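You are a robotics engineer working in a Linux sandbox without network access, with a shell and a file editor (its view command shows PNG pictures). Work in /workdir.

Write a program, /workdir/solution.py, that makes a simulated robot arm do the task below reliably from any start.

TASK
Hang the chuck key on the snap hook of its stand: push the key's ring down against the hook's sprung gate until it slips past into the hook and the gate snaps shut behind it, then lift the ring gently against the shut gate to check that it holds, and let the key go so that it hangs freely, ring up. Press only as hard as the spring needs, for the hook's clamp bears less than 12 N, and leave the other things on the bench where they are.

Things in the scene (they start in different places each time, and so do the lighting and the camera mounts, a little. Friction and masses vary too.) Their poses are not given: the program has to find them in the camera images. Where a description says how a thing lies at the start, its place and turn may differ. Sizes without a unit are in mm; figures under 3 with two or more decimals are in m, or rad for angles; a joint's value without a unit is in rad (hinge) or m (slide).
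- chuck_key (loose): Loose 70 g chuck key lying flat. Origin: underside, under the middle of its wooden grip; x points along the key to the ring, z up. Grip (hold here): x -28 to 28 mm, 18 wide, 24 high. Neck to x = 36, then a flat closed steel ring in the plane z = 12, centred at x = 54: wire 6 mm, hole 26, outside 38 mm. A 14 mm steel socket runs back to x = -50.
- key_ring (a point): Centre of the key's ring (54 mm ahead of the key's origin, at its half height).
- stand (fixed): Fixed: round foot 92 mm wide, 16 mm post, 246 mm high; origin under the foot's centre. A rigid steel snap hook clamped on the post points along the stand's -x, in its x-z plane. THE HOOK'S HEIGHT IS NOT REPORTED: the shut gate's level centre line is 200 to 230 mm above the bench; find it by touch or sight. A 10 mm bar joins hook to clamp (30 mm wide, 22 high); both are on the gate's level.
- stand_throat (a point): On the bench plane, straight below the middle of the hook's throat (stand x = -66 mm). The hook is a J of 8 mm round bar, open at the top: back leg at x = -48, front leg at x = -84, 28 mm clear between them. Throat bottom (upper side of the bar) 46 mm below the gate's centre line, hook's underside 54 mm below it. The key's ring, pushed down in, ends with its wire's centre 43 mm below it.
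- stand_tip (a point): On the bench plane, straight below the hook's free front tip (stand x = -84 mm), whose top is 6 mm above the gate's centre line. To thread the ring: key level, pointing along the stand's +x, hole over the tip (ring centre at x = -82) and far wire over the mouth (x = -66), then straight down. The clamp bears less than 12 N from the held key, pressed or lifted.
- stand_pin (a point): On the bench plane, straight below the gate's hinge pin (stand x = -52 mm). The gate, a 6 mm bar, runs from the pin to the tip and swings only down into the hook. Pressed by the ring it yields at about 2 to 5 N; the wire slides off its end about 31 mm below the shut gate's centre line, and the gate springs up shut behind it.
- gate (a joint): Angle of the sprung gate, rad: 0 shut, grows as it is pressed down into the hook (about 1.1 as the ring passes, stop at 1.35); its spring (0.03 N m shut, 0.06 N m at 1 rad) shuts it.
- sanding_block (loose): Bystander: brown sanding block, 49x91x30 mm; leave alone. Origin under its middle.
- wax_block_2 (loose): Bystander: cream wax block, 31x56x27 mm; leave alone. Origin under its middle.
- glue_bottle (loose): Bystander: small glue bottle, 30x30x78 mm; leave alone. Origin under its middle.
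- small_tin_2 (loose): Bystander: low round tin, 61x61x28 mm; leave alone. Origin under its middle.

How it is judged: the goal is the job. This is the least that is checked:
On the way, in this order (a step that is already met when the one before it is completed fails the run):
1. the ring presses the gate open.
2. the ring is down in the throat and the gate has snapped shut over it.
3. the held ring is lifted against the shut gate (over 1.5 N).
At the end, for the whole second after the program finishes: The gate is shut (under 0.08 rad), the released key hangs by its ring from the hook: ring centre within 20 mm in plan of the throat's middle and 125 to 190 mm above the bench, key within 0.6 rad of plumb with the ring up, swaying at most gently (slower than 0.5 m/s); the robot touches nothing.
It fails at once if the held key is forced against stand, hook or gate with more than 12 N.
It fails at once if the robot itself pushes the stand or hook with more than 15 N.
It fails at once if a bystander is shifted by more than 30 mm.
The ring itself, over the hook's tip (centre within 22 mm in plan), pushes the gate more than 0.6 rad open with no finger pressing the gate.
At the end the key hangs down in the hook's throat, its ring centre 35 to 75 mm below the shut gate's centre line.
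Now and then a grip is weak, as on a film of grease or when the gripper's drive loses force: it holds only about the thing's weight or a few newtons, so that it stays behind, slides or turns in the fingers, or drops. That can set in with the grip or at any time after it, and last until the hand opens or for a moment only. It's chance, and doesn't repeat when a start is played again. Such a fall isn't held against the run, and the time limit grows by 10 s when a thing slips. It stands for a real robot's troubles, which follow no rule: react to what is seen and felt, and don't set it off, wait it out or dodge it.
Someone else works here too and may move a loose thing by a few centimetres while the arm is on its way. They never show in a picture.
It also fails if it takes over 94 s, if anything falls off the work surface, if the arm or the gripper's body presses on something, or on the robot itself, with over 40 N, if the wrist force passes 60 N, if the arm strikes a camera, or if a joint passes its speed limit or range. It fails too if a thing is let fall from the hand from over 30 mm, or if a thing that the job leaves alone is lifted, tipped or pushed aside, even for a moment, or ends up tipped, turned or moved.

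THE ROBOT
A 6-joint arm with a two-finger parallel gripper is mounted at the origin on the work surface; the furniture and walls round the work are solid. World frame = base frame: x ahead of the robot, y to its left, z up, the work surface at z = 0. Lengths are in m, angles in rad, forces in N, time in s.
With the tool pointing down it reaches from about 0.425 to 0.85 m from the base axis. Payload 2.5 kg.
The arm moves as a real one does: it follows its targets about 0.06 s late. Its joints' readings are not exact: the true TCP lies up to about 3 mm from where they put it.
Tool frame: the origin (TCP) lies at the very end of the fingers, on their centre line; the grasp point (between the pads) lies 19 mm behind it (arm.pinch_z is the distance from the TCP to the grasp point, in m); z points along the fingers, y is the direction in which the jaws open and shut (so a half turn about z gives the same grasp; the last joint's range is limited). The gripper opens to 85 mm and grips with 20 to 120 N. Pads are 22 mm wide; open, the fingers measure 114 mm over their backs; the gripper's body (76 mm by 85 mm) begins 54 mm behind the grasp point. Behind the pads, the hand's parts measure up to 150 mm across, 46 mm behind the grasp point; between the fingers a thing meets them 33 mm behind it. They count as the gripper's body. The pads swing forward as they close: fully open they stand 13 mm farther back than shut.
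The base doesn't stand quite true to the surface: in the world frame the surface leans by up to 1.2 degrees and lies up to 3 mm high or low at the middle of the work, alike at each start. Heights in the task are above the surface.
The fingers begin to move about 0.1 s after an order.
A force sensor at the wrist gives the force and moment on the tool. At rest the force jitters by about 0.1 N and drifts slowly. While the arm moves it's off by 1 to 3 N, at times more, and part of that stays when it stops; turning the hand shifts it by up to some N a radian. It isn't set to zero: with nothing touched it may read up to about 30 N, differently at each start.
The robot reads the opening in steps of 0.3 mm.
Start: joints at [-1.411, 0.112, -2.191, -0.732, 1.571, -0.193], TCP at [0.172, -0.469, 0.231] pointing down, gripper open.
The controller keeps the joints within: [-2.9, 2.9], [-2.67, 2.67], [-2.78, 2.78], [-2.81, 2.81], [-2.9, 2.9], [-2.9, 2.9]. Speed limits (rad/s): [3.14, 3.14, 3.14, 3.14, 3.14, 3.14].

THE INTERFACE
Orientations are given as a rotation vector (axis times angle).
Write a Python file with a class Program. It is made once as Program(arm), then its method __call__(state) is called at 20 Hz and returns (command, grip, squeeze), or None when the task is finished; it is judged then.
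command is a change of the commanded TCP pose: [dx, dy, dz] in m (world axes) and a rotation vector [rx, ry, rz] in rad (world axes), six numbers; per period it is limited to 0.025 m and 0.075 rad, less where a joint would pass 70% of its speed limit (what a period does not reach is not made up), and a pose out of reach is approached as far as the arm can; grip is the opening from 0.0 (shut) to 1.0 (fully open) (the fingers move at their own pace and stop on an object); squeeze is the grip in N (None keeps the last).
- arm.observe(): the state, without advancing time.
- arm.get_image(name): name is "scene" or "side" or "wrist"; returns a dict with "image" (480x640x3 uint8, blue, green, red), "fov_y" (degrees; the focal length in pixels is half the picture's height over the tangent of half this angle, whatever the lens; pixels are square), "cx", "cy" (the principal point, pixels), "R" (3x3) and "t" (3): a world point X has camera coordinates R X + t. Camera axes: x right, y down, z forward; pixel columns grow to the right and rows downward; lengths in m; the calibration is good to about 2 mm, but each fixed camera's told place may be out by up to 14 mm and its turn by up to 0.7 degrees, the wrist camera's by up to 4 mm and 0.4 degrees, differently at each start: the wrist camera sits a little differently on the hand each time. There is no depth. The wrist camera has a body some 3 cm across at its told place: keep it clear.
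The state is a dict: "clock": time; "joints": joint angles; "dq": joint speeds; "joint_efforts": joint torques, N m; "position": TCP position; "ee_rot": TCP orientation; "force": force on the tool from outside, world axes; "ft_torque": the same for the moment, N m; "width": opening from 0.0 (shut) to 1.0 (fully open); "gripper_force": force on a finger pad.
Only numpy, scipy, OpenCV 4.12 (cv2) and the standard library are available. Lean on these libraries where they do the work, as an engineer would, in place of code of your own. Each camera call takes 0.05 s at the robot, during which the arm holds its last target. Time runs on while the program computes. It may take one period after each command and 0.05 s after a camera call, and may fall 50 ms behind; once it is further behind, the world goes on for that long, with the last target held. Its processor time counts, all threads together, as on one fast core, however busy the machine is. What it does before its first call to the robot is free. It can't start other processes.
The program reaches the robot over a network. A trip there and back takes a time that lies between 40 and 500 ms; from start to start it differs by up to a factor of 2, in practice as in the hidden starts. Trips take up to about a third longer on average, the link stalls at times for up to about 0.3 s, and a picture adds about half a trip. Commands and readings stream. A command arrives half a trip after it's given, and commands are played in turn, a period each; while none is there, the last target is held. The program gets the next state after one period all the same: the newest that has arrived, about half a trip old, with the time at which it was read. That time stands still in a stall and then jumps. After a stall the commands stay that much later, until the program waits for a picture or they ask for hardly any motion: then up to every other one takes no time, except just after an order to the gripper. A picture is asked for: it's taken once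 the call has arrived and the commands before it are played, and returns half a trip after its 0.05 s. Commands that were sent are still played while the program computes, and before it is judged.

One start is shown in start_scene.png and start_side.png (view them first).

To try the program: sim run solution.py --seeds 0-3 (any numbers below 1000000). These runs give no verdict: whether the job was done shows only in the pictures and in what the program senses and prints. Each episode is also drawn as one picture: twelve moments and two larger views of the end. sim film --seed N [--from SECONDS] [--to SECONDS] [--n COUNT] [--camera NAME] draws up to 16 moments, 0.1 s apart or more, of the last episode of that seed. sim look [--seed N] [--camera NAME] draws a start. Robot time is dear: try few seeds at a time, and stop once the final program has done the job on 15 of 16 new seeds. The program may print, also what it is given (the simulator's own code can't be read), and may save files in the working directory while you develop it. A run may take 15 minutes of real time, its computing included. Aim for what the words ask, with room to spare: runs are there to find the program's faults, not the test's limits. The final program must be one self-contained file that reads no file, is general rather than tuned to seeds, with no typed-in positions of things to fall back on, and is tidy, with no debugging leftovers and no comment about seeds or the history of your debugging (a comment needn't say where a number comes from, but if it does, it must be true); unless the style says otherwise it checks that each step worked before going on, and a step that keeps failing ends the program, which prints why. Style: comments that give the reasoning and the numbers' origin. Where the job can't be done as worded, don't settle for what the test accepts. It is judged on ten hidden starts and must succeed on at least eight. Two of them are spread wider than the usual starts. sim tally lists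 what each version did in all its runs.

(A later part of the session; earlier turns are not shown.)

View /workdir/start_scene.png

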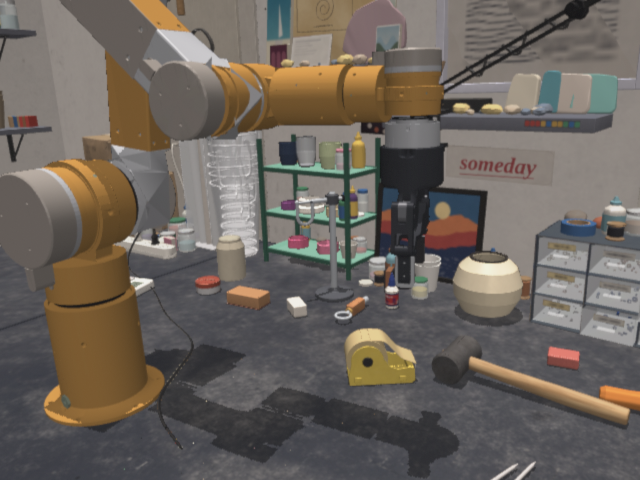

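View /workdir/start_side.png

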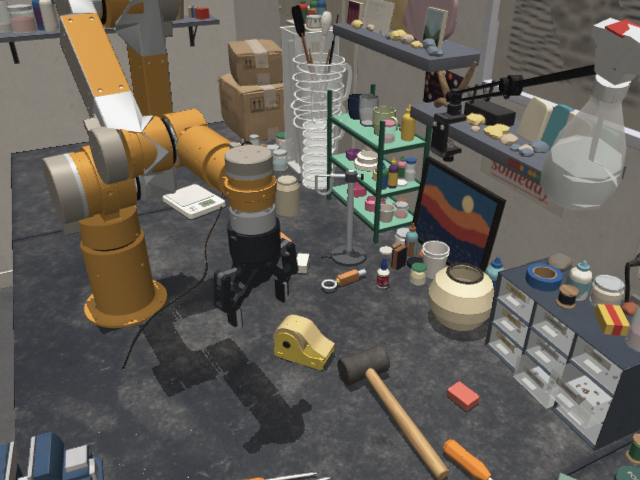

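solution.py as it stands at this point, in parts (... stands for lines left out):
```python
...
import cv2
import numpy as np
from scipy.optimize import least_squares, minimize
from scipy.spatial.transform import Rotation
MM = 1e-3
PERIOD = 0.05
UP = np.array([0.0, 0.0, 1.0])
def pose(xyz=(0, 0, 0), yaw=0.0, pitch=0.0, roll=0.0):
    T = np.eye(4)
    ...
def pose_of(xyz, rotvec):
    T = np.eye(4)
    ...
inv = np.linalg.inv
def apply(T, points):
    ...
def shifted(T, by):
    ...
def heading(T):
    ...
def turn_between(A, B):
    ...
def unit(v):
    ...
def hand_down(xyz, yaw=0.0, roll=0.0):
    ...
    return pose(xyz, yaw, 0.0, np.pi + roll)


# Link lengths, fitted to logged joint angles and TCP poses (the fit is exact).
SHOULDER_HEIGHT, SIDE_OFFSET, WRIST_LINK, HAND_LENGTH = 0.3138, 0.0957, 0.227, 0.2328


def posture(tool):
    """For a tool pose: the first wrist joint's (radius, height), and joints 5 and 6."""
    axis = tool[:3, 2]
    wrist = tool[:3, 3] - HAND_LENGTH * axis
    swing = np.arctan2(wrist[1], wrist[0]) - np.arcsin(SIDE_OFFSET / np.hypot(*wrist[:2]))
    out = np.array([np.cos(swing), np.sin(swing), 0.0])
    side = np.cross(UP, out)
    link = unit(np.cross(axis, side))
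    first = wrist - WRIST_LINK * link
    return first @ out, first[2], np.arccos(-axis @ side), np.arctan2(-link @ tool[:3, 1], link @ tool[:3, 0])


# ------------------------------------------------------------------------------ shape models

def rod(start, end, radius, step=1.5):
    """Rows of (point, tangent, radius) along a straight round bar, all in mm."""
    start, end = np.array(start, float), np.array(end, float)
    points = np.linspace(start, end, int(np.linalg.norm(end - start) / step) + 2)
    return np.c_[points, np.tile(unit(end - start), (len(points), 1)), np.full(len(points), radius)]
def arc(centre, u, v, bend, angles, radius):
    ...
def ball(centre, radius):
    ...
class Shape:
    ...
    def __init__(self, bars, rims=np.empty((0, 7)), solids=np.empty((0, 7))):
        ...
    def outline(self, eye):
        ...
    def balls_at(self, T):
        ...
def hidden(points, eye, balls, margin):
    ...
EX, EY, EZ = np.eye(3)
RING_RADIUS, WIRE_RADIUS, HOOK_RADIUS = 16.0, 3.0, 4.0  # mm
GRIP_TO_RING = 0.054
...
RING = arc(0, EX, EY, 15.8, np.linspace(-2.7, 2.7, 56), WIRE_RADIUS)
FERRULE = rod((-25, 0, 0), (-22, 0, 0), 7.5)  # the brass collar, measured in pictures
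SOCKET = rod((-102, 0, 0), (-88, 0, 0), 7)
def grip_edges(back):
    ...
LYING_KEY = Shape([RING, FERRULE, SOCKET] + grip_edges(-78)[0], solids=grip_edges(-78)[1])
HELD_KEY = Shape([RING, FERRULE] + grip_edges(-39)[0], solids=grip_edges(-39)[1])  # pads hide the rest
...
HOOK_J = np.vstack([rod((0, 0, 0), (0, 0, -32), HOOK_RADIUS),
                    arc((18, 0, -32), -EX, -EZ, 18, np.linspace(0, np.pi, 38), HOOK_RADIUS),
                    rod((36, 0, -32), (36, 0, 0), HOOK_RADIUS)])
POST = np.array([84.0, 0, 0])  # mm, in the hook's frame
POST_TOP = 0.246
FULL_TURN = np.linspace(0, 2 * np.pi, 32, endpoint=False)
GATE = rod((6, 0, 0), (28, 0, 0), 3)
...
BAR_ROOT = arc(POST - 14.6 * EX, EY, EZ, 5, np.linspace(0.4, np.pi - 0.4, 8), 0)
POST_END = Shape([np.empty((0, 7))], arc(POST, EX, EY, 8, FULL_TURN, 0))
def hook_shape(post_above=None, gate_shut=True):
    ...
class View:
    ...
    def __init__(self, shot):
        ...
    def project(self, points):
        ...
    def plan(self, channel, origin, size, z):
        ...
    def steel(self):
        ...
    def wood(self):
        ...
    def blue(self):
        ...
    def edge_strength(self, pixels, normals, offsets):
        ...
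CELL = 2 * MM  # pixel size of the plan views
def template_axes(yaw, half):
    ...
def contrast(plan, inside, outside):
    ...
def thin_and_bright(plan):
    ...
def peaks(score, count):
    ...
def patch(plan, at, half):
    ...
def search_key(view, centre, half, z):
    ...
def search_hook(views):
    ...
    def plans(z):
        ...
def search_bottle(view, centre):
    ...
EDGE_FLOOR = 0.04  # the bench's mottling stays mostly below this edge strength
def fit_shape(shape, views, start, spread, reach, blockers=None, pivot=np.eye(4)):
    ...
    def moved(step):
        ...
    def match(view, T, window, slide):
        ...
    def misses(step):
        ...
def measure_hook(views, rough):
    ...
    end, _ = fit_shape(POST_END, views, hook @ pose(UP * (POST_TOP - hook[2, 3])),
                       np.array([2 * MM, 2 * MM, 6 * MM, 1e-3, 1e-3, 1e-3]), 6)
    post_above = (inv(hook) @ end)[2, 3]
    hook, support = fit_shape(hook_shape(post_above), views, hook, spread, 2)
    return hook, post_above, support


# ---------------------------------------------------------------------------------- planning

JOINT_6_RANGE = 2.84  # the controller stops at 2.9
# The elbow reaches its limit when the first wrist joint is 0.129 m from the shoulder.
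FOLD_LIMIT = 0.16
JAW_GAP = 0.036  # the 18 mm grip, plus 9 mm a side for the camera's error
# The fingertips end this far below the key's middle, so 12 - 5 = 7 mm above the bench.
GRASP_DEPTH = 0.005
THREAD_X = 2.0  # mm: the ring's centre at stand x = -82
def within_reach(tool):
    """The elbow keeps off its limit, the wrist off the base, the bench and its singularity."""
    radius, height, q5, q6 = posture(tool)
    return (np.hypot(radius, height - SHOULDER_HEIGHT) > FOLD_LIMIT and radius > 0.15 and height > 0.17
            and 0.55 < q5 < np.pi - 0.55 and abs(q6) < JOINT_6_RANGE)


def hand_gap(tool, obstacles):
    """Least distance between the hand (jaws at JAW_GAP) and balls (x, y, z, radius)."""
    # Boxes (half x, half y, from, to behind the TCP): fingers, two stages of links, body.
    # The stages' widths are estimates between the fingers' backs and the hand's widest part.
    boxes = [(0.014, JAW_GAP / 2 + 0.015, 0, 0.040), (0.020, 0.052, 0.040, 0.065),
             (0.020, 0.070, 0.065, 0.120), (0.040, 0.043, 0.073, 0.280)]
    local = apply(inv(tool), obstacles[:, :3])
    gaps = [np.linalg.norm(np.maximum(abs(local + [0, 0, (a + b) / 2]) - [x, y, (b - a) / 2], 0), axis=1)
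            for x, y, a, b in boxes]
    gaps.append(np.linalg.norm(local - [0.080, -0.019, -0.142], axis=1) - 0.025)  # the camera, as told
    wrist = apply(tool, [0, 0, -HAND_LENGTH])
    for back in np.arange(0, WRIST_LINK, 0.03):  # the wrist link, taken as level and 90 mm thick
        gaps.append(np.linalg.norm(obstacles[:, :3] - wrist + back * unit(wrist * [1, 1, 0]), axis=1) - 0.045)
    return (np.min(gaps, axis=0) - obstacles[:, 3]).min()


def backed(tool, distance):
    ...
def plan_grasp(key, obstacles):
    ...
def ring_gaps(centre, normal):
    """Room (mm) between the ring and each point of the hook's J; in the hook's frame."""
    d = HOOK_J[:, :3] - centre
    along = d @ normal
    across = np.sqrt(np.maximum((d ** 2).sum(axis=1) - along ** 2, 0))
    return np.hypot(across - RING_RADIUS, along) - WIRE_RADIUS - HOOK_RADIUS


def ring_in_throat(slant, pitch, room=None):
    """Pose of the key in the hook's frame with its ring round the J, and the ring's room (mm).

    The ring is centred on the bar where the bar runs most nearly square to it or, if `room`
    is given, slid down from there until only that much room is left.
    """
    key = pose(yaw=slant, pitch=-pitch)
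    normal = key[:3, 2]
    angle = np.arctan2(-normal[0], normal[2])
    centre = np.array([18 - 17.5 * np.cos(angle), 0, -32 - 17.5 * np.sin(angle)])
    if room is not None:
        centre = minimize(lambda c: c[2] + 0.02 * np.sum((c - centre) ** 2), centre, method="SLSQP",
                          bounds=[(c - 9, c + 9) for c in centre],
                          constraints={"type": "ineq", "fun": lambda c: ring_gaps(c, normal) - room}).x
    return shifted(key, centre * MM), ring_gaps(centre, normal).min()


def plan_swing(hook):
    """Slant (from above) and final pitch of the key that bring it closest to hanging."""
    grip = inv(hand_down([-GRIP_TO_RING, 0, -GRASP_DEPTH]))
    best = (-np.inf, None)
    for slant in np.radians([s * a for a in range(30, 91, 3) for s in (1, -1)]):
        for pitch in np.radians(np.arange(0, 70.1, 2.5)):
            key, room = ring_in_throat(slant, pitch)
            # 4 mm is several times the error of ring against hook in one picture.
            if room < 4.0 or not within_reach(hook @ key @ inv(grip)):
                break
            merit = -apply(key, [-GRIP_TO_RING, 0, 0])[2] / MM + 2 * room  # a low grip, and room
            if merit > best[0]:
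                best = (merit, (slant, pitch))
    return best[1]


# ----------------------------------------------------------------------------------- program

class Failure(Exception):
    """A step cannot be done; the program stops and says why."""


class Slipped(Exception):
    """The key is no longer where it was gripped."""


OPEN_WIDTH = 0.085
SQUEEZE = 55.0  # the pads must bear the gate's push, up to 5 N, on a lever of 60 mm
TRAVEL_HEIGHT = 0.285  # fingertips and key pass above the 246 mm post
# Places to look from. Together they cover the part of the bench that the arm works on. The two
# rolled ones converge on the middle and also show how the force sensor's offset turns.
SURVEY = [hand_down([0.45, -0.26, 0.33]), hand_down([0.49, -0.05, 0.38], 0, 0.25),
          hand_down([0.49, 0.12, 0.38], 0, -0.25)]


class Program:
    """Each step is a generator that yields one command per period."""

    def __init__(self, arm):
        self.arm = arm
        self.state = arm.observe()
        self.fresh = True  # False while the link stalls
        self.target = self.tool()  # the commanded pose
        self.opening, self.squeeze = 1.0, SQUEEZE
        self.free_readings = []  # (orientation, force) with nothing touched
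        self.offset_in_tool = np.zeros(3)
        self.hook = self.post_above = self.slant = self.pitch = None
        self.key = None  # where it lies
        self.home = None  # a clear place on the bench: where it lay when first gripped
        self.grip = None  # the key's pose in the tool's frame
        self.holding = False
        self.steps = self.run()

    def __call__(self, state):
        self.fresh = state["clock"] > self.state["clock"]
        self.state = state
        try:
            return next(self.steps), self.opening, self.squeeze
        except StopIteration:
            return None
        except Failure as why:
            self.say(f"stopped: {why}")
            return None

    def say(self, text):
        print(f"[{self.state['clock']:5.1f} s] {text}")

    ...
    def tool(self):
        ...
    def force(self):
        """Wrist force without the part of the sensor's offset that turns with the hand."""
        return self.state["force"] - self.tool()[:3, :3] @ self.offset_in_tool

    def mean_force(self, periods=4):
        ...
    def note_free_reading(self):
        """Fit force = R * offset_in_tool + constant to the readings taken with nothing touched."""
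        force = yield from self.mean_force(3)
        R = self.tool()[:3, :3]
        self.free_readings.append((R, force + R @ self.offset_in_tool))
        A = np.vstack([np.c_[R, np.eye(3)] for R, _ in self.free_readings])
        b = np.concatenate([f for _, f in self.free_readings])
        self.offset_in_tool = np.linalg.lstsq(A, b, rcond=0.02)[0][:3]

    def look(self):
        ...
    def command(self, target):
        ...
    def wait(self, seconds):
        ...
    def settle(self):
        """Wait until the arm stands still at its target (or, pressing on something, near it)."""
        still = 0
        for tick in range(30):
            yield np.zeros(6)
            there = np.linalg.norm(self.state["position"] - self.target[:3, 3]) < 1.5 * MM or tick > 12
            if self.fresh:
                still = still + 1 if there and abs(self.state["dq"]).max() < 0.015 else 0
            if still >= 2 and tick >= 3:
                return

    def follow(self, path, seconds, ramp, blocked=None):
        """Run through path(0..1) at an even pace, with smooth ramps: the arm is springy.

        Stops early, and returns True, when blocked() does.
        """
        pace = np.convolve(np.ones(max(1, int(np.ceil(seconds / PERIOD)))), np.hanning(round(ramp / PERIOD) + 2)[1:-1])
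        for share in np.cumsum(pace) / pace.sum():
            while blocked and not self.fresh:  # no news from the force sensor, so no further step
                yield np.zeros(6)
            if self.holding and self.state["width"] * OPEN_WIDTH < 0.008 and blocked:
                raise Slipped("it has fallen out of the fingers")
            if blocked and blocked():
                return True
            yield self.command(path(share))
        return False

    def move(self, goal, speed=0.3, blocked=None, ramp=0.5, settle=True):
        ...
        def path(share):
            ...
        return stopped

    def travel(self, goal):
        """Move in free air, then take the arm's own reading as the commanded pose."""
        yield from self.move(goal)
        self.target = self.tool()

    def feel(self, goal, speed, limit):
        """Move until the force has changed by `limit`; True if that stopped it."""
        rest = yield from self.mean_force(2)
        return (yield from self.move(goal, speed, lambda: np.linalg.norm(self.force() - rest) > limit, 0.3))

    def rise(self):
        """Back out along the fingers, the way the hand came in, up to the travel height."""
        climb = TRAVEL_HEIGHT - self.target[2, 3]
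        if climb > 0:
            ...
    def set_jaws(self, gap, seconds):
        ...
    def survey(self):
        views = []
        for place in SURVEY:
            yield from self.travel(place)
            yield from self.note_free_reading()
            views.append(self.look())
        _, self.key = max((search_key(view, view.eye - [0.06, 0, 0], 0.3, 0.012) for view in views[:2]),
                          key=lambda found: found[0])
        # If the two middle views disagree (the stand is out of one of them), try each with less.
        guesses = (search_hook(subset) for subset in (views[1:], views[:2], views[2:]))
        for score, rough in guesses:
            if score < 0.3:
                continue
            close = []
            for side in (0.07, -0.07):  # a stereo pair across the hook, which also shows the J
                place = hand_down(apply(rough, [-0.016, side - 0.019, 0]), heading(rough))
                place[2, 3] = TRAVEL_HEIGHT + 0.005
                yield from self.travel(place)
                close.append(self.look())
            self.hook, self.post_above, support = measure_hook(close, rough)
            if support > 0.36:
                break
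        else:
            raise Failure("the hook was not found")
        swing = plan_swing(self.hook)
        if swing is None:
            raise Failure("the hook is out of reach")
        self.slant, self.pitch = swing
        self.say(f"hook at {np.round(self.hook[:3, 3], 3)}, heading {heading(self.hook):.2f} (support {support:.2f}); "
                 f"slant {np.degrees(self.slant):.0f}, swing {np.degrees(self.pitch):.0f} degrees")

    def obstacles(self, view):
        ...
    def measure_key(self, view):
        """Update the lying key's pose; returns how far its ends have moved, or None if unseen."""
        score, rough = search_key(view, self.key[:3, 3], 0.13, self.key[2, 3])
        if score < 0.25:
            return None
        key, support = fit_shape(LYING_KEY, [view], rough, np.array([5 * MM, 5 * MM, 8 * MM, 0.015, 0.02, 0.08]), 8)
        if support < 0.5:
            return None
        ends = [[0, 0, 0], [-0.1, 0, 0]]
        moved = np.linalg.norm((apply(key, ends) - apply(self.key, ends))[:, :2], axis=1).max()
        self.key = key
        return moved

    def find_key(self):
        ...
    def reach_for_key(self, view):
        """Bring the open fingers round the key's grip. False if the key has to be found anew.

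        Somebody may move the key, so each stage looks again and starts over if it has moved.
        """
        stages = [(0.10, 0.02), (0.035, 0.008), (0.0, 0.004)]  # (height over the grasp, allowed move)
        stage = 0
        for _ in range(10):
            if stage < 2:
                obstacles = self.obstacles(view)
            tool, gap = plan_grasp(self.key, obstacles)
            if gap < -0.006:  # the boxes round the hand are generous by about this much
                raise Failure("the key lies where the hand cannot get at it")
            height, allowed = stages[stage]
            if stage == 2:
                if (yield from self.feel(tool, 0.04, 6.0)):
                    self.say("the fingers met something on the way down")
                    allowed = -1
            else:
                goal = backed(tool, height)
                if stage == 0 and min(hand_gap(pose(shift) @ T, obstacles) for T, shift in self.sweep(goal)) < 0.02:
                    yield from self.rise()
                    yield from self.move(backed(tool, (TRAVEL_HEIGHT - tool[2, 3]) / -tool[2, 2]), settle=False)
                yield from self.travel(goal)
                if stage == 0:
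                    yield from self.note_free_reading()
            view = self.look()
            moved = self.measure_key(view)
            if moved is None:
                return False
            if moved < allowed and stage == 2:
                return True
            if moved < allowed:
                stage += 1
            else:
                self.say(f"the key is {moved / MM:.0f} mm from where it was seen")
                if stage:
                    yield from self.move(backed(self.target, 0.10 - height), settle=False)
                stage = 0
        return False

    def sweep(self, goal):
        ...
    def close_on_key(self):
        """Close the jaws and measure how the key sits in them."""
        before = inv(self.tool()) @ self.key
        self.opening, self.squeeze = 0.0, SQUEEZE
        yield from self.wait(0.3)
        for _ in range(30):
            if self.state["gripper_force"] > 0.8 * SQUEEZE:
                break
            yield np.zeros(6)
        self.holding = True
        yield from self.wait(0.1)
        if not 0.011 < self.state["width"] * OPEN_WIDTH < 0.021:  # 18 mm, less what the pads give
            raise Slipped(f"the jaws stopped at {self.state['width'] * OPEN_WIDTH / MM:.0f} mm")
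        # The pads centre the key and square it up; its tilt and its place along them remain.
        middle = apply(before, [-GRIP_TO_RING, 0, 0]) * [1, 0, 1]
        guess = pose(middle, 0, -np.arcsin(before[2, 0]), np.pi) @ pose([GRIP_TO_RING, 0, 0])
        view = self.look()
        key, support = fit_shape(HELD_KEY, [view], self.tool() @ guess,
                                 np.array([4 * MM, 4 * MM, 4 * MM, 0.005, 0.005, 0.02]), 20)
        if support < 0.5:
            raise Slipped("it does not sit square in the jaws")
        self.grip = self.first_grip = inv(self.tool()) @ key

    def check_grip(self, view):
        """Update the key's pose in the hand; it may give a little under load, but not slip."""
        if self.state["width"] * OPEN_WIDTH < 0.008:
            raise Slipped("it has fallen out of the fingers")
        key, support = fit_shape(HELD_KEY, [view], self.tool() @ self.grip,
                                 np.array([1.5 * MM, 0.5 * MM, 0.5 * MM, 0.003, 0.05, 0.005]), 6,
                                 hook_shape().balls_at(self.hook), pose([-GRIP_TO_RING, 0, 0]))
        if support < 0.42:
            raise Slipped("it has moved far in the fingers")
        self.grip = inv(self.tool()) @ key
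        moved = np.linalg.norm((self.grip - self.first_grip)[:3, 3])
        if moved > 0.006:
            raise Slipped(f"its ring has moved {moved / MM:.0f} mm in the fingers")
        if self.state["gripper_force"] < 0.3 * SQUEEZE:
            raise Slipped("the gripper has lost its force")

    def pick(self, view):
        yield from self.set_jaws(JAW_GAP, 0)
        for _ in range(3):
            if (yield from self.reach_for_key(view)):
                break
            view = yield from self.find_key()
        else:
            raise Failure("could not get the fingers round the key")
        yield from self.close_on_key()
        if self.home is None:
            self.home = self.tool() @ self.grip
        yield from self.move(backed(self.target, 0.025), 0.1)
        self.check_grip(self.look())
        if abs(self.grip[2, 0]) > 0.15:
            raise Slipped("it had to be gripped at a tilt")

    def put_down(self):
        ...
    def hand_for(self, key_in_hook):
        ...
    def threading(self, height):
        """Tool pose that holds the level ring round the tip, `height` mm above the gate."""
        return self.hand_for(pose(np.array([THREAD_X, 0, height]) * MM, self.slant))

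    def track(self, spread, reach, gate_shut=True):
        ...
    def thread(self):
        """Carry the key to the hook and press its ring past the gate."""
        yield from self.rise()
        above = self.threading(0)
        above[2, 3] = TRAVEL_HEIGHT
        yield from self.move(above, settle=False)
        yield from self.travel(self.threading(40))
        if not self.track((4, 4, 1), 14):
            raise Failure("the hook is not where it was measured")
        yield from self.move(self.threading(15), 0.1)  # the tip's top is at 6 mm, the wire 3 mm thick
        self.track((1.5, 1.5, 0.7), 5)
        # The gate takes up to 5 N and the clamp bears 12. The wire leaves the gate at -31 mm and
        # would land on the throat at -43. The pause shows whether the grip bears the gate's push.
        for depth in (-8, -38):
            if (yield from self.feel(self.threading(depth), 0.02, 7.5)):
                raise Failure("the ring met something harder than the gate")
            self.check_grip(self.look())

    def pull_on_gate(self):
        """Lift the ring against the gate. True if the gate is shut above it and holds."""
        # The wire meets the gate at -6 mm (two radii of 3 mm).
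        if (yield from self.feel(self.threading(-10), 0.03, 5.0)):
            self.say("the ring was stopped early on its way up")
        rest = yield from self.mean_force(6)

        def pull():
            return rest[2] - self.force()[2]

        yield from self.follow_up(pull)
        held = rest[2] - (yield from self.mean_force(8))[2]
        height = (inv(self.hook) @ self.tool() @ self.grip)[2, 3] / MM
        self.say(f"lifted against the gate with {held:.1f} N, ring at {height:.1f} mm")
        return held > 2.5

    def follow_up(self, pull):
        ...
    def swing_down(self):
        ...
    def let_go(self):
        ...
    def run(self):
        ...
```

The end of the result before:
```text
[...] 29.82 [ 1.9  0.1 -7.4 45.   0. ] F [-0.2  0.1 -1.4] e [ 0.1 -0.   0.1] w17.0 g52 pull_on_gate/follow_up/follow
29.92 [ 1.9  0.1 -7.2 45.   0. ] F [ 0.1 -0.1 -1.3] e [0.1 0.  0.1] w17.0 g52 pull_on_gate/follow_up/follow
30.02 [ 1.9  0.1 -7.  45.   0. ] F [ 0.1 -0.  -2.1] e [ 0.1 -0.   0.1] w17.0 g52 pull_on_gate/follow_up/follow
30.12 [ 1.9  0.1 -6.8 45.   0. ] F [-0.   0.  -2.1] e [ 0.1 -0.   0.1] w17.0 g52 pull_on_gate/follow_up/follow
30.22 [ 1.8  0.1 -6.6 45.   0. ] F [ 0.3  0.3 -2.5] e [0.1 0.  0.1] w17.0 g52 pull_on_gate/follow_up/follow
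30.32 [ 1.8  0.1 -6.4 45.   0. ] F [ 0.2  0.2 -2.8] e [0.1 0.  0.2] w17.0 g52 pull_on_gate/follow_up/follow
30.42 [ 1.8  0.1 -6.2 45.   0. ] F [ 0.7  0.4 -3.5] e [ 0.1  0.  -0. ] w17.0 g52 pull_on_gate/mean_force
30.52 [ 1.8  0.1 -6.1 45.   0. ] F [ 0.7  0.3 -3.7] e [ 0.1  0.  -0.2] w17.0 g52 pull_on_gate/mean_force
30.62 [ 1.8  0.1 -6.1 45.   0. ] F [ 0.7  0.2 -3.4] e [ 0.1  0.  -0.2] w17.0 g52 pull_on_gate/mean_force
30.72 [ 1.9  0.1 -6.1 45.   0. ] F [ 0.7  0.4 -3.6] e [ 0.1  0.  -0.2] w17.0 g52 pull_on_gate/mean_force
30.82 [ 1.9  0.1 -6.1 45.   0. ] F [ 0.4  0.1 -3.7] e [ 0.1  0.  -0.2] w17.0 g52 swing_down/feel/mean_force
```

```bash
cd /workdir; cat > p2.py <<'E'


def measure_held_key(view, expected, blockers):
    """Pose of the key in the fingers, near `expected` or turned and slid from it; None if unseen."""
    pads = pose([-GRIP_TO_RING, 0, 0])  # between flat pads it can only slide, or turn about this point
    key, support = fit_shape(HELD_KEY, [view], expected, np.array([1.5 * MM, 0.5 * MM, 0.5 * MM, 0.003, 0.05, 0.005]),
                             6, blockers, pads)
    if support > 0.5:  # right fits have reached 0.55 even in deep shade, wrong ones about 0.2
        return key
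    spread = np.array([6 * MM, 0.5 * MM, 3 * MM, 0.003, 0.1, 0.005])
    other, other_support = max((fit_shape(HELD_KEY, [view], expected @ pads @ pose(pitch=turn) @ inv(pads),
                                          spread, 20, blockers, pads) for turn in np.arange(-1.0, 1.21, 0.2)),
                               key=lambda fit: fit[1])
    if other_support > max(support + 0.1, 0.42):
        return other
    return key if support > 0.33 else None


def hanging_tilt(view, hook):
    """Angle from plumb of a key that hangs in the hook's throat; None if there is none."""
    # Its wire rests 43 mm below the gate, so its ring's centre is at 43 + 16 mm.
    wood, best = view.wood(), (0.0, None)
    for about_x, about_y in np.mgrid[-0.6:0.61:0.06, -0.6:0.61:0.06].reshape(2, -1).T:
        axis = hook @ pose_of(np.array([18, 0, -43]) * MM, [about_x, about_y, 0])
        if unit(np.cross(axis[:3, 2], hook[:3, 2])) @ unit(axis[:3, 3] - view.eye) ** 1 > 2:
            continue
    return None


# ---------------------------------------------------------------------------------- planning

JOINT_6_RANGE = 2.84  # the controller stops at 2.9
# With the first wrist joint 0.129 m from the shoulder the elbow is at its limit, and the two
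# housings (radii about 0.05 and 0.075 m in pictures) nearly touch.
FOLD_LIMIT = 0.16
JAW_GAP = 0.036  # the 18 mm grip, plus 9 mm a side for the camera's error
# The fingertips end this far below the key's middle, so 12 - 6 = 6 mm above the bench: more
# than the 4 mm by which the camera's mount may be out.
GRASP_DEPTH = 0.006
THREAD_X = 2.0  # mm: the ring's centre at stand x = -82


def within_reach(tool):
    """The elbow keeps off its limit, the wrist off the base, the bench and its singularity."""
    radius, height, q5, q6 = posture(tool)
    return (np.hypot(radius, height - SHOULDER_HEIGHT) > FOLD_LIMIT and radius > 0.15 and height > 0.17
            and 0.55 < q5 < np.pi - 0.55 and abs(q6) < JOINT_6_RANGE)


def straight_path(start, goal):
    """Poses along a straight line (0..1), turning the way round that keeps joint 6 in its range.

    Also returns the distance and the angle covered.
    """
    line, turn = goal[:3, 3] - start[:3, 3], turn_between(start, goal)

    def path(share):
        T = pose_of([0, 0, 0], share * turn) @ start
        T[:3, 3] = start[:3, 3] + share * line
        return T

    if abs(np.diff([posture(path(share))[3] for share in np.linspace(0, 1, 9)])).max() > np.pi:
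        turn = turn - 2 * np.pi * unit(turn)
    return path, np.linalg.norm(line), np.linalg.norm(turn)


def stand_balls(hook):
    """Balls (x, y, z, radius) that fill the post, the clamp and the hook."""
    post = apply(hook, POST * MM)
    bars = apply(hook, np.vstack([HOOK_J, rod((0, 0, 0), POST, 0)])[::3, :3] * MM)
    return np.array([[*post[:2], z, 0.010] for z in np.arange(0, POST_TOP, 0.01)] + [[*post, 0.02]]
                    + [[*point, 0.005] for point in bars])


def bottle_balls(places):
    return np.array([[*place, z, 0.015] for place in places for z in (0.015, 0.03, 0.045, 0.063)]).reshape(-1, 4)


def hand_gap(tool, obstacles):
    """Least distance between the hand (jaws at JAW_GAP or less) and balls."""
    # Boxes (half x, half y, from, to behind the TCP): fingers, two stages of links, body.
    # The stages' widths are estimates between the fingers' backs and the hand's widest part.
    boxes = [(0.014, JAW_GAP / 2 + 0.015, 0, 0.040), (0.020, 0.056, 0.040, 0.075),
             (0.020, 0.070, 0.075, 0.120), (0.038, 0.043, 0.073, 0.280)]
    local = apply(inv(tool), obstacles[:, :3])
    gaps = [np.linalg.norm(np.maximum(abs(local + [0, 0, (a + b) / 2]) - [x, y, (b - a) / 2], 0), axis=1)
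            for x, y, a, b in boxes]
    gaps.append(np.linalg.norm(local - [0.080, -0.019, -0.142], axis=1) - 0.025)  # the camera's told place
    wrist, link = wrist_link(tool)
    for back in np.arange(0, WRIST_LINK, 0.03):  # about 90 mm thick in pictures
        gaps.append(np.linalg.norm(obstacles[:, :3] - wrist + back * link, axis=1) - 0.045)
    return (np.min(gaps, axis=0) - obstacles[:, 3]).min()


def backed(tool, distance):
    return tool @ pose([0, 0, -distance])


def plan_grasp(key, obstacles, may_tilt):
    """Tool pose for gripping the lying key, and the room round the hand on its way in.

    Upright, unless something tall stands close by. Leaning to a side does no harm, for the
    pads roll the key square; a grip tilted along the key is only good for moving it elsewhere.
    """
    middle = apply(key, [-GRIP_TO_RING, 0, 0])
    best = (-np.inf, None, -np.inf)
    for tilt in (0, 0.3, -0.3, 0.55, -0.55) if may_tilt else (0,):
        for lean in (0, 0.15, -0.15, 0.3, -0.3):
            tool = pose(middle, heading(key), tilt) @ hand_down([0, 0, 0], 0, lean) @ pose([0, 0, GRASP_DEPTH])
            tool = shifted(tool, UP * (abs(lean) * JAW_GAP / 2 + abs(tilt) * 0.011))  # the pads' low corner
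            # Joint 6 misses a sector of 0.6 rad. There the closing pads turn the key the rest.
            radius, height, _, q6 = posture(tool)
            tool = tool @ pose(yaw=np.clip(q6, -JOINT_6_RANGE, JOINT_6_RANGE) - q6)
            if np.hypot(radius, height - SHOULDER_HEIGHT) < FOLD_LIMIT - 0.015 or radius < 0.135:
                continue
            gap = min(hand_gap(backed(tool, d), obstacles) for d in np.arange(0, 0.27, 0.03))
            merit = min(gap, 0.005) / MM - 8 * abs(lean) - 14 * abs(tilt)  # room up to 5 mm comes first
            if merit > best[0]:
                best = (merit, tool, gap)
            if lean == tilt == 0 and gap > 0.005:
                return tool, gap
    return best[1:]


def ring_gaps(centre, normal):
    """Room (mm) between the ring and each point of the hook's J; in the hook's frame."""
    d = HOOK_J[:, :3] - centre
    along = d @ normal
    across = np.sqrt(np.maximum((d ** 2).sum(axis=1) - along ** 2, 0))
    return np.hypot(across - RING_RADIUS, along) - WIRE_RADIUS - HOOK_RADIUS


def ring_in_throat(slant, pitch, room=None):
    """Pose of the key in the hook's frame with its ring round the J, and the ring's room (mm).

    The ring is centred on the bar where the bar runs most nearly square to it or, if `room`
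    is given, slid down from there until only that much room is left.
    """
    key = pose(yaw=slant, pitch=-pitch)
    normal = key[:3, 2]
    angle = np.arctan2(-normal[0], normal[2])
    centre = np.array([18 - 17.5 * np.cos(angle), 0, -32 - 17.5 * np.sin(angle)])
    if room is not None:
        lower = minimize(lambda c: c[2] + 0.02 * np.sum((c - centre) ** 2), centre, method="SLSQP",
                         bounds=[(c - 9, c + 9) for c in centre],
                         constraints={"type": "ineq", "fun": lambda c: ring_gaps(c, normal) - room}).x
        if ring_gaps(lower, normal).min() > room - 0.3:
            centre = lower
    return shifted(key, centre * MM), ring_gaps(centre, normal).min()


def withdrawn(tool, hook, slant):
    """Where the opened hand goes: sideways and up, for straight back would be towards the base."""
    return shifted(tool, hook[:3, :3] @ [0, -np.sign(slant) * 0.06, 0.04])


def swing_options(hook, slant, grip):
    """(merit, pitch) for each pitch that the key can be swung to; a low key and room score."""
    for pitch in np.radians(np.arange(0, 70.1, 2.5)):
        key, room = ring_in_throat(slant, pitch)
        tool = hook @ key @ inv(grip)
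        # 4 mm is about three times the error of ring against hook in one picture.
        if room < 4.0 or not (within_reach(tool) and within_reach(withdrawn(tool, hook, slant))):
            return
        yield -apply(key, [-GRIP_TO_RING, 0, 0])[2] / MM + 2 * room, pitch


def plan_slant(hook):
    """The key's heading against the hook's that lets it be swung closest to hanging."""
    grip = inv(hand_down([-GRIP_TO_RING, 0, -GRASP_DEPTH]))
    slants = np.radians([side * a for a in range(30, 91, 3) for side in (1, -1)])
    options = [(merit, slant) for slant in slants for merit, _ in swing_options(hook, slant, grip)]
    return max(options)[1] if options else None


# ----------------------------------------------------------------------------------- program

class Failure(Exception):
    """A step cannot be done; the program stops and says why."""


class Regrip(Exception):
    """The key is lost, or not held well enough to go on with."""


OPEN_WIDTH = 0.085
# The pads must bear the gate's push, up to 5 N on a lever of 65 mm. Much more is worse: under
# 100 N the key can spring round between the fingertips when it touches something hard.
SQUEEZE = 50.0
TRAVEL_HEIGHT = 0.285  # fingertips and key pass above the 246 mm post
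# Heights of the level ring over the gate's centre line, mm.
ABOVE_TIP = 15  # the tip's top is at 6 and the wire's radius is 3
GATE_HALF_OPEN = -8  # the gate's push is at its strongest by here
THROAT = -41  # the wire leaves the gate at -31 and would land on the hook at -43
UNDER_GATE = -11  # wire and gate, each of radius 3, meet at -6
# Pairs of places to look for the hook from; the second pair is higher and sees more. The hand
# rolls towards the middle, which also shows how the force sensor's offset turns with it.
SURVEY = [[hand_down([0.50, -0.05, z], 0, 0.25), hand_down([0.50, 0.12, z], 0, -0.25)] for z in (0.38, 0.44)]
# Places to look for the key from. Together they cover the bench in front of the robot.
LOOKOUTS = [hand_down([x, y, 0.35]) for x, y in ((0.45, -0.20), (0.47, 0.02), (0.45, 0.22), (0.36, -0.40))]


class Program:
    """Each step is a generator that yields one command per period."""

    def __init__(self, arm):
        self.arm = arm
        self.state = arm.observe()
        self.fresh = True  # False while the link stalls
        self.target = self.tool()  # the commanded pose
        self.opening, self.squeeze = 1.0, SQUEEZE
        self.free_readings = []  # (orientation, force) with nothing touched
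        self.offset_in_tool = np.zeros(3)
        self.hook = self.post_above = self.slant = None
        self.key = None  # its pose on the bench
        self.home = None  # a clear place on the bench: where it was first gripped
        self.grasp = None  # the tool's pose when the jaws last closed
        self.first_grip = self.grip = None  # the key's pose in the tool's frame, then and now
        self.steps = self.run()

    def __call__(self, state):
        self.fresh = state["clock"] > self.state["clock"]
        self.state = state
        try:
            return next(self.steps), self.opening, self.squeeze
        except StopIteration:
            return None
        except Failure as why:
            self.say(f"stopped: {why}")
            return None

    def say(self, text):
        print(f"[{self.state['clock']:5.1f} s] {text}")

    def run(self):
        yield from self.find_hook()
        for _ in range(4):
            try:
                yield from self.pick()
                yield from self.thread()
                break
            except Regrip as why:
                self.say(f"the key needs a new grip: {why}")
                yield from self.put_down()
        else:
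            raise Failure("the key could not be held well enough in four tries")
        tested = False
        try:
            tested = yield from self.test_gate()
            yield from self.swing_down()
        except Regrip as why:  # the ring is behind the gate, so the hook catches the key
            self.say(f"letting go early: {why}")
        yield from self.let_go()
        if not tested:
            raise Failure("the key hangs, but could not be lifted against the gate")
        self.say("done: the gate held and the key hangs")

    # ---- sensing

    def tool(self):
        return pose_of(self.state["position"], self.state["ee_rot"])

    def jaw_gap(self):
        return self.state["width"] * OPEN_WIDTH

    def force(self):
        """Wrist force without the part of the sensor's offset that turns with the hand."""
        return self.state["force"] - self.tool()[:3, :3] @ self.offset_in_tool

    def mean_force(self, count):
        readings = []
        while len(readings) < count:
            yield np.zeros(6)
            if self.fresh:
                readings.append(self.force())
        return np.mean(readings, axis=0)

    def note_free_reading(self):
        """Fit force = R * offset_in_tool + constant to the readings taken with nothing touched."""
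        force = yield from self.mean_force(3)
        R = self.tool()[:3, :3]
        self.free_readings.append((R, force + R @ self.offset_in_tool))
        A = np.vstack([np.c_[R, np.eye(3)] for R, _ in self.free_readings])
        b = np.concatenate([f for _, f in self.free_readings])
        self.offset_in_tool = np.linalg.lstsq(A, b, rcond=0.02)[0][:3]

    def look(self):
        view = View(self.arm.get_image("wrist"))
        self.state = self.arm.observe()
        return view

    # ---- moving

    def command(self, target):
        change = np.r_[target[:3, 3] - self.target[:3, 3], turn_between(self.target, target)]
        self.target = target
        return change

    def wait(self, seconds):
        for _ in range(round(seconds / PERIOD)):
            yield np.zeros(6)

    def settle(self):
        """Wait until the arm stands still at its target (or, pressing on something, near it)."""
        still = 0
        for tick in range(30):
            yield np.zeros(6)
            there = np.linalg.norm(self.state["position"] - self.target[:3, 3]) < 1.5 * MM or tick > 12
            if self.fresh:
                still = still + 1 if there and abs(self.state["dq"]).max() < 0.015 else 0
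            if still >= 2 and tick >= 3:
                return

    def follow(self, path, seconds, ramp, blocked=None):
        """Run through path(0..1) at an even pace, with smooth ramps, for the arm is springy.

        Stops early, and returns True, when blocked() does.
        """
        pace = np.convolve(np.ones(int(seconds / PERIOD) + 1), np.hanning(round(ramp / PERIOD) + 2)[1:-1])
        for share in np.cumsum(pace) / pace.sum():
            while blocked and not self.fresh:  # no news from the force sensor, so no further step
                yield np.zeros(6)
            if blocked and blocked():
                return True
            yield self.command(path(share))
        return False

    def move(self, goal, speed=0.3, ramp=0.5, blocked=None, turn_rate=1.3):
        """Straight to `goal`. The controller allows 0.5 m/s and 1.5 rad/s."""
        path, distance, angle = straight_path(self.target, goal)
        return (yield from self.follow(path, max(distance / speed, angle / turn_rate), ramp, blocked))

    def travel(self, goal, speed=0.3):
        """Move in free air and stop; the arm's own reading then serves as the commanded pose."""
        yield from self.move(goal, speed)
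        yield from self.settle()
        self.target = self.tool()

    def feel(self, goal, speed, limit):
        """Move until the force has changed by `limit`; True if that stopped it."""
        rest = yield from self.mean_force(2)
        stopped = yield from self.move(goal, speed, 0.3, lambda: np.linalg.norm(self.force() - rest) > limit, 0.3)
        if stopped:
            yield self.command(self.tool())  # take back what was already on its way
        yield from self.settle()
        return stopped

    def raised(self, tool):
        """The pose at travel height from which the hand reaches `tool` along its fingers."""
        return backed(tool, max(TRAVEL_HEIGHT - tool[2, 3], 0) / -tool[2, 2])

    def rise(self):
        if self.target[2, 3] < TRAVEL_HEIGHT - 0.005:
            yield from self.move(self.raised(self.target))

    # ---- finding things

    def find_hook(self):
        yield from self.note_free_reading()
        for places in SURVEY:
            views = []
            for place in places:
                yield from self.travel(place)
                yield from self.note_free_reading()
                views.append(self.look())
            score, rough = search_hook(views)
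            if score < 0.35:  # the hook scores about 0.7, the clutter up to 0.3
                continue
            views = []
            for side in (0.07, -0.07):  # a closer stereo pair across the hook, which also shows the J
                place = hand_down(apply(rough, [-0.016, side - 0.019, 0]), heading(rough))
                place[2, 3] = TRAVEL_HEIGHT + 0.005
                yield from self.travel(place)
                views.append(self.look())
            self.hook, self.post_above, support = measure_hook(views, rough)
            if support > 0.33:  # 0.45 and more is usual
                break
        else:
            raise Failure("the hook was not found")
        self.slant = plan_slant(self.hook)
        if self.slant is None:
            raise Failure("the hook is out of reach")
        self.say(f"hook's tip at {np.round(self.hook[:3, 3], 3)}, heading {heading(self.hook):.2f}; "
                 f"threading at a slant of {self.slant:.2f}")

    def find_key(self, near):
        """Look for the key from above, first where it is thought to be. Returns the view of it."""
        yield from self.rise()
        for place in sorted(LOOKOUTS, key=lambda place: np.linalg.norm(place[:2, 3] - near[:2])):
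            yield from self.travel(place)
            view = self.look()
            score, key = search_key(view, view.eye - [0.06, 0, 0], 0.33, 0.012)
            if score > 0.35:  # about 0.9 when it lies flat and free
                self.key = key
                return view
        raise Failure("the key is nowhere to be seen on the bench")

    def measure_key(self, view):
        """Update the lying key's pose; returns how far its ends have moved, or None if unseen."""
        score, rough = search_key(view, self.key[:3, 3], 0.13, self.key[2, 3])
        if score < 0.25:
            return None
        key, support = fit_lying_key(view, rough)
        if support < 0.45:
            return None
        ends = [[0, 0, 0], [-0.1, 0, 0]]
        moved = np.linalg.norm((apply(key, ends) - apply(self.key, ends))[:, :2], axis=1).max()
        self.key = key
        return moved

    # ---- gripping

    def reach_for_key(self, view):
        """Bring the open fingers round the key's grip. False if the key has to be found anew.

        Somebody may move things, so each stage looks again and starts over if the key has moved.
        """
        stages = [(0.10, 0.02), (0.035, 0.006), (0.0, 0.004)]  # height over the grasp, move allowed
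        stage, bottles = 0, []
        for _ in range(10):
            if stage < 2:  # lower down the camera may no longer see the bottle
                seen = search_bottle(view, self.key[:3, 3])
                bottles = seen if len(seen) else bottles
            obstacles = np.vstack([stand_balls(self.hook), bottle_balls(bottles)])
            tool, gap = plan_grasp(self.key, obstacles, may_tilt=self.home is not None)
            if gap < -0.006:  # the boxes round the hand have corners that the hand has not
                raise Failure("the key lies where the hand cannot get at it")
            height, allowed = stages[stage]
            if stage == 0:
                path = straight_path(self.target, backed(tool, height))[0]
                if min(hand_gap(path(share), obstacles) for share in np.linspace(0, 1, 12)) < min(gap, 0.02):
                    yield from self.rise()
                    yield from self.move(self.raised(tool))
                yield from self.travel(backed(tool, height))
                yield from self.note_free_reading()
            elif (yield from self.feel(backed(tool, height), 0.1 if stage == 1 else 0.04, 7.0)):
                self.say("the fingers met something on the way down")
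                if self.target[2, 3] > tool[2, 3] + 0.005:  # any lower, it is the bench: deep enough
                    allowed = -1
                yield from self.travel(backed(self.target, 0.002))
            view = self.look()
            moved = self.measure_key(view)
            if moved is None:
                return False
            if moved > allowed:
                self.say(f"the key is {moved / MM:.0f} mm from where it was seen; reaching again")
                if stage:
                    yield from self.move(backed(self.target, 0.10 - height))
                stage = 0
            elif stage < 2:
                stage += 1
            else:
                return True
        return False

    def close_on_key(self):
        """Close the jaws and measure how the key sits in them."""
        self.grasp, self.grip = self.target, None
        before = inv(self.tool()) @ self.key
        self.opening, self.squeeze = 0.0, SQUEEZE
        for tick in range(30):
            yield np.zeros(6)
            if tick > 5 and self.state["gripper_force"] > 0.8 * SQUEEZE:
                break
        yield from self.wait(0.1)
        if not 0.013 < self.jaw_gap() < 0.0205:  # 18 mm, less what the pads give
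            raise Regrip(f"the jaws stopped at {self.jaw_gap() / MM:.0f} mm")
        # The pads centre the key and square it up; its tilt and its place along them remain.
        middle = apply(before, [-GRIP_TO_RING, 0, 0]) * [1, 0, 1]
        guess = pose(middle, 0, -np.arcsin(before[2, 0]), np.pi) @ pose([GRIP_TO_RING, 0, 0])
        view = self.look()
        key, support = fit_shape(HELD_KEY, [view], self.tool() @ guess,
                                 np.array([4 * MM, 4 * MM, 4 * MM, 0.005, 0.005, 0.02]), 20)
        if support < 0.45:
            raise Regrip("it does not sit square in the jaws")
        self.grip = self.first_grip = inv(self.tool()) @ key

    def measure_grip(self, view):
        """Update the key's pose in the hand."""
        if self.jaw_gap() < 0.008:
            raise Regrip("it has fallen out of the fingers")
        key = measure_held_key(view, self.tool() @ self.grip, hook_shape().balls_at(self.hook))
        if key is None:
            raise Regrip("it has moved far in the fingers")
        self.grip = inv(self.tool()) @ key

    def require_firm_grip(self):
        moved = np.linalg.norm((self.grip - self.first_grip)[:3, 3])
        if moved > 0.006:  # the pads alone let the ring yield about 0.5 mm per N
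            raise Regrip(f"its ring has moved {moved / MM:.0f} mm in the fingers")
        if self.state["gripper_force"] < 0.6 * SQUEEZE:
            raise Regrip("the gripper has lost its force")

    def pick(self):
        view = self.look() if self.key is not None else None
        for _ in range(3):
            self.opening = JAW_GAP / OPEN_WIDTH
            if view is None or self.measure_key(view) is None:
                view = yield from self.find_key(LOOKOUTS[0][:3, 3] if self.key is None else self.target[:3, 3])
            if (yield from self.reach_for_key(view)):
                break
            view = None
        else:
            raise Failure("could not get the fingers round the key")
        yield from self.close_on_key()
        if self.home is None:
            self.home = self.tool() @ self.grip
        yield from self.travel(backed(self.target, 0.025), 0.1)
        self.measure_grip(self.look())
        self.require_firm_grip()
        if abs(self.grip[2, 0]) > 0.2:
            self.grasp = None  # no use putting it back there
            raise Regrip("it had to be gripped at a tilt")

    def put_down(self):
        """Lay the key on the bench, if it is still in the hand, and open the hand above it."""
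        if self.jaw_gap() > 0.008 and self.grip is not None:
            near = self.grasp is not None and np.linalg.norm((self.target - self.grasp)[:3, 3]) < 0.04
            place = self.grasp if near else self.home @ inv(self.first_grip)
            if not near:
                yield from self.rise()
                yield from self.move(self.raised(place))
                yield from self.travel(backed(place, 0.09))  # a key that has turned reaches 73 mm down
            self.squeeze = 20.0  # lets the bench push a turned key flat
            yield from self.feel(backed(place, 0.001), 0.04, 9.0)
            self.key = place @ self.first_grip
        self.opening = JAW_GAP / OPEN_WIDTH
        yield from self.wait(0.5)
        yield from self.travel(backed(self.target, max(0.11 - self.target[2, 3], 0)))

    # ---- hanging

    def hand_for(self, key_in_hook):
        return self.hook @ key_in_hook @ inv(self.grip)

    def threading(self, height):
        """Tool pose that holds the level ring round the tip, `height` mm above the gate."""
        return self.hand_for(pose(np.array([THREAD_X, 0, height]) * MM, self.slant))

    def wire_height(self):
        """Height (mm) over the gate's centre line of the part of the ring that is inside the hook."""
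        wire = apply(inv(self.hook) @ self.tool() @ self.grip, RING[:, :3] * MM)
        return wire[np.argmax(wire[:, 0] - 3 * abs(wire[:, 1])), 2] / MM

    def track(self, spread, reach):
        """Measure the key in the hand and the hook's place (to within `spread` mm) in one picture."""
        view = self.look()
        self.measure_grip(view)
        hook, support = fit_shape(hook_shape(self.post_above), [view], self.hook,
                                  np.r_[np.array(spread) * MM, 1e-3, 1e-3, 1e-3], reach,
                                  HELD_KEY.balls_at(self.tool() @ self.grip))
        if support > 0.3:
            self.hook = hook
        return support > 0.3

    def thread(self):
        """Carry the key to the hook and press its ring past the gate."""
        yield from self.rise()
        yield from self.move(self.raised(self.threading(0)))
        yield from self.travel(self.threading(40))
        # The hand has turned since the hook was measured, and the camera mount's error with it.
        seen = self.track((4, 4, 1), 14)
        self.require_firm_grip()
        for _ in range(3):
            yield from self.travel(self.threading(ABOVE_TIP), 0.1)
            seen = self.track((1.5, 1.5, 0.7), 5) if seen else self.track((4, 4, 1), 16)
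            self.require_firm_grip()
            if not seen:
                continue
            try:
                if (yield from self.press()):
                    return
            except Regrip:
                yield from self.feel(self.raised(self.target), 0.06, 5.0)
                raise
            self.say("the ring did not get past the gate; trying again")
            yield from self.feel(self.threading(ABOVE_TIP), 0.04, 7.5)
        raise Failure("the ring could not be brought past the gate")

    def press(self):
        """Push the ring down into the throat; True if its wire has got below the gate's end."""
        # The gate takes up to 5 N and the clamp bears 12. Pausing with the gate half open shows
        # whether the grip bears its push, while the key can still be taken out again.
        rest = yield from self.mean_force(2)
        for depth in (GATE_HALF_OPEN, THROAT):
            stopped = yield from self.feel(self.threading(depth), 0.022, 7.5, rest)
            self.measure_grip(self.look())
            if self.wire_height() < -34:
                return True
            self.require_firm_grip()
            if stopped:
                break
        return False

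    def test_gate(self):
        """Lift the ring against the gate. True if the gate is shut above it and holds."""
        for _ in range(3):
            under = self.threading(UNDER_GATE)
            if not within_reach(under) or hand_gap(under, stand_balls(self.hook)) < 0.002:
                break
            yield from self.feel(under, 0.035, 5.0)
            rest = yield from self.mean_force(5)
            # The held ring yields 0.5 mm per N, so at 3 mm/s the pull ends near 4 N: well
            # between the 1.5 N that are asked for and the clamp's 12 N.
            yield from self.move(shifted(self.target, UP * 0.011), 0.003, 0.1,
                                 lambda: rest[2] - self.force()[2] > 3.0 or np.linalg.norm(self.force() - rest) > 5.5)
            pull = rest[2] - (yield from self.mean_force(7))[2]
            self.say(f"lifted the ring with {pull:.1f} N")
            if pull > 2.5:
                return True
            self.measure_grip(self.look())
            if self.wire_height() > -3:  # nothing stopped it: the gate is not above it
                yield from self.press()
            else:  # the key has turned in the fingers; take the load off before levelling it
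                yield from self.feel(shifted(self.target, -UP * 0.008), 0.03, 6.0)
        return False

    def swing_down(self):
        """Turn the key about its ring towards plumb, and lower the ring nearly onto the hook."""
        def tool_at(pitch, room=None):
            return self.hand_for(ring_in_throat(self.slant, pitch, room)[0])

        yield from self.feel(tool_at(0), 0.04, 7.5)
        self.track((1, 1, 1), 4)
        final = max(swing_options(self.hook, self.slant, self.grip), default=(0, 0))[1]
        pitch, touches = 0.0, 0
        while pitch < final - 0.01 and touches < 3:
            # Steps of at most 0.3 rad: a 4 mm error in the pivot then moves the ring only 1.2 mm.
            step = (final - pitch) / np.ceil((final - pitch) / 0.3)
            yield from self.move(tool_at(pitch), 0.03, 0.15, turn_rate=0.3)
            rest = self.force()
            touched = yield from self.follow(lambda share: tool_at(pitch + share * step), step / 0.35, 0.5,
                                             lambda: np.linalg.norm(self.force() - rest) > 4.5)
            yield from self.settle()
            self.track((1.5, 1.5, 1.5), 6)
            if touched:
                self.say("the ring touched the hook during the swing")
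                touches += 1
                pitch = np.arcsin((inv(self.hook) @ self.tool() @ self.grip)[2, 0])
            else:
                pitch += step
        yield from self.feel(tool_at(pitch, 1.2), 0.01, 2.5)
        height = apply(inv(self.hook) @ self.tool() @ self.grip, [-GRIP_TO_RING, 0, 0])[2] / MM
        self.say(f"letting go {np.pi / 2 - pitch:.2f} rad from plumb, "
                 f"the grip {height - HANGING_GRIP:.0f} mm above where it will hang")

    def let_go(self):
        """Open, draw back, and watch the key until it hangs nearly still."""
        self.opening = 0.06 / OPEN_WIDTH
        yield from self.wait(0.4)
        yield from self.travel(withdrawn(self.target, self.hook, self.slant), 0.15)
        for _ in range(16):
            self.look()
            yield from self.wait(0.1)
E
python3 - <<'E'
s=open('p2.py').read()
a=s.index("def hanging_tilt"); b=s.index("# ---------------------------------------------------------------------------------- planning")
s=s[:a]+'''def fit_lying_key(view, rough):
    """Pose of the key on the bench: flat if that fits, else propped up on something."""
    fit = fit_shape(LYING_KEY, [view], rough, np.array([5 * MM, 5 * MM, 8 * MM, 0.015, 0.02, 0.08]), 8)
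    if fit[1] > 0.7:
        return fit
    loose = fit_shape(LYING_KEY, [view], rough, np.array([5 * MM, 5 * MM, 12 * MM, 0.2, 0.2, 0.08]), 8)
    return loose if loose[1] > fit[1] + 0.1 else fit


HANGING_GRIP = -43 - RING_RADIUS - GRIP_TO_RING / MM  # mm over the gate: the wire rests at -43


'''+s[b:]
s=s.replace('''    def feel(self, goal, speed, limit):
        """Move until the force has changed by `limit`; True if that stopped it."""
        rest = yield from self.mean_force(2)
''','''    def feel(self, goal, speed, limit, rest=None):
        """Move until the force is `limit` away from `rest` (else from now); True if that stopped it."""
        if rest is None:
            rest = yield from self.mean_force(2)
''')
open('p2.py','w').write(s)
s=open('p1.py').read()
a=s.index("def posture"); b=s.index("# ------------------------------------------------------------------------------ shape models")
s=s[:a]+'''def arm_plane(tool):
    """The wrist's centre, and level unit vectors along and across the plane the arm folds in."""
    wrist = apply(tool, [0, 0, -HAND_LENGTH])
    swing = np.arctan2(wrist[1], wrist[0]) - np.arcsin(SIDE_OFFSET / np.hypot(*wrist[:2]))
    return wrist, np.array([np.cos(swing), np.sin(swing), 0]), np.array([-np.sin(swing), np.cos(swing), 0])


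def wrist_link(tool):
    """The wrist's centre, and the direction in which the long wrist link runs up to it."""
    wrist, _, side = arm_plane(tool)
    return wrist, unit(np.cross(tool[:3, 2], side))


def posture(tool):
    """For a tool pose: the first wrist joint's radius and height, joint 5, and minus joint 6."""
    _, out, side = arm_plane(tool)
    wrist, link = wrist_link(tool)
    first = wrist - WRIST_LINK * link
    return first @ out, first[2], np.arccos(-tool[:3, 2] @ side), np.arctan2(-link @ tool[:3, 1], link @ tool[:3, 0])


'''+s[b:]
open('p1.py','w').write(s)
E
cat p1.py p2.py > solution.py; python3 - <<'E'
from solution import *
import pickle
L=pickle.load(open('data/r1.pkl','rb'))['st']
for r in L[::110]:
    s=r[0];print(np.round(posture(pose_of(s['position'],s['ee_rot'])),3),s['joints'].round(3))
T=hand_down([.45,-.2,.1],0.5);print(posture(T)[3],posture(T@pose(yaw=.1))[3]); print(SURVEY[0][0][:3,2])
for hx,hy,hd in [(.45,0,0),(.43,-.05,0),(.42,0,0.1),(.45,.1,.3),(.55,.2,-.5),(.46,-.1,.6),(.46,.1,-.6)]:
    H=pose([hx,hy,.2],hd);sl=plan_slant(H);m,p=max(swing_options(H,sl,inv(hand_down([-.054,0,-.006]))));k,r=ring_in_throat(sl,p,1.2)
    print(hx,hy,hd,np.degrees([sl,p]),apply(k,[-.054,0,0])[2]/MM-HANGING_GRIP)
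E
```

```text
[ 0.264  0.463  1.571 -0.193] [-1.412  0.117 -2.191 -0.727  1.571 -0.192]
[0.285 0.615 1.325 0.168] [ 0.163 -0.032 -1.779 -0.134  1.325  0.168]
[0.307 0.34  1.571 1.237] [-0.597  0.55  -2.175 -1.154  1.571  1.237]
[0.239 0.484 1.633 1.086] [-6.430e-01 -1.000e-03 -2.228e+00 -7.870e-01  1.633e+00  1.086e+00]
[ 0.207  0.448  1.573 -1.362] [-0.164  0.    -2.386 -0.801  1.573 -1.362]
[ 0.206  0.447  1.586 -1.368] [-0.171 -0.    -2.391 -0.808  1.586 -1.368]
[ 0.171  0.364  2.107 -1.634] [-0.429  0.268 -2.613 -1.266  2.107 -1.634]
[ 0.182  0.311  2.597 -1.966] [-0.578  0.565 -2.603 -1.244  2.597 -1.966]
-1.1138061095333962 -1.0138061095333963
[ 0.          0.24740396 -0.96891242]
0.45 0 0 [-60.   52.5] 19.72709976386365
0.43 -0.05 0 [60.  52.5] 19.727099763853914
0.42 0 0.1 [63. 50.] 22.306046100531063
0.45 0.1 0.3 [54.  57.5] 14.98937004092599
0.55 0.2 -0.5 [-30.   57.5] 12.360198142378607
0.46 -0.1 0.6 [30. 70.] 5.498824517873459
0.46 0.1 -0.6 [-30.   57.5] 12.360198142378607
```

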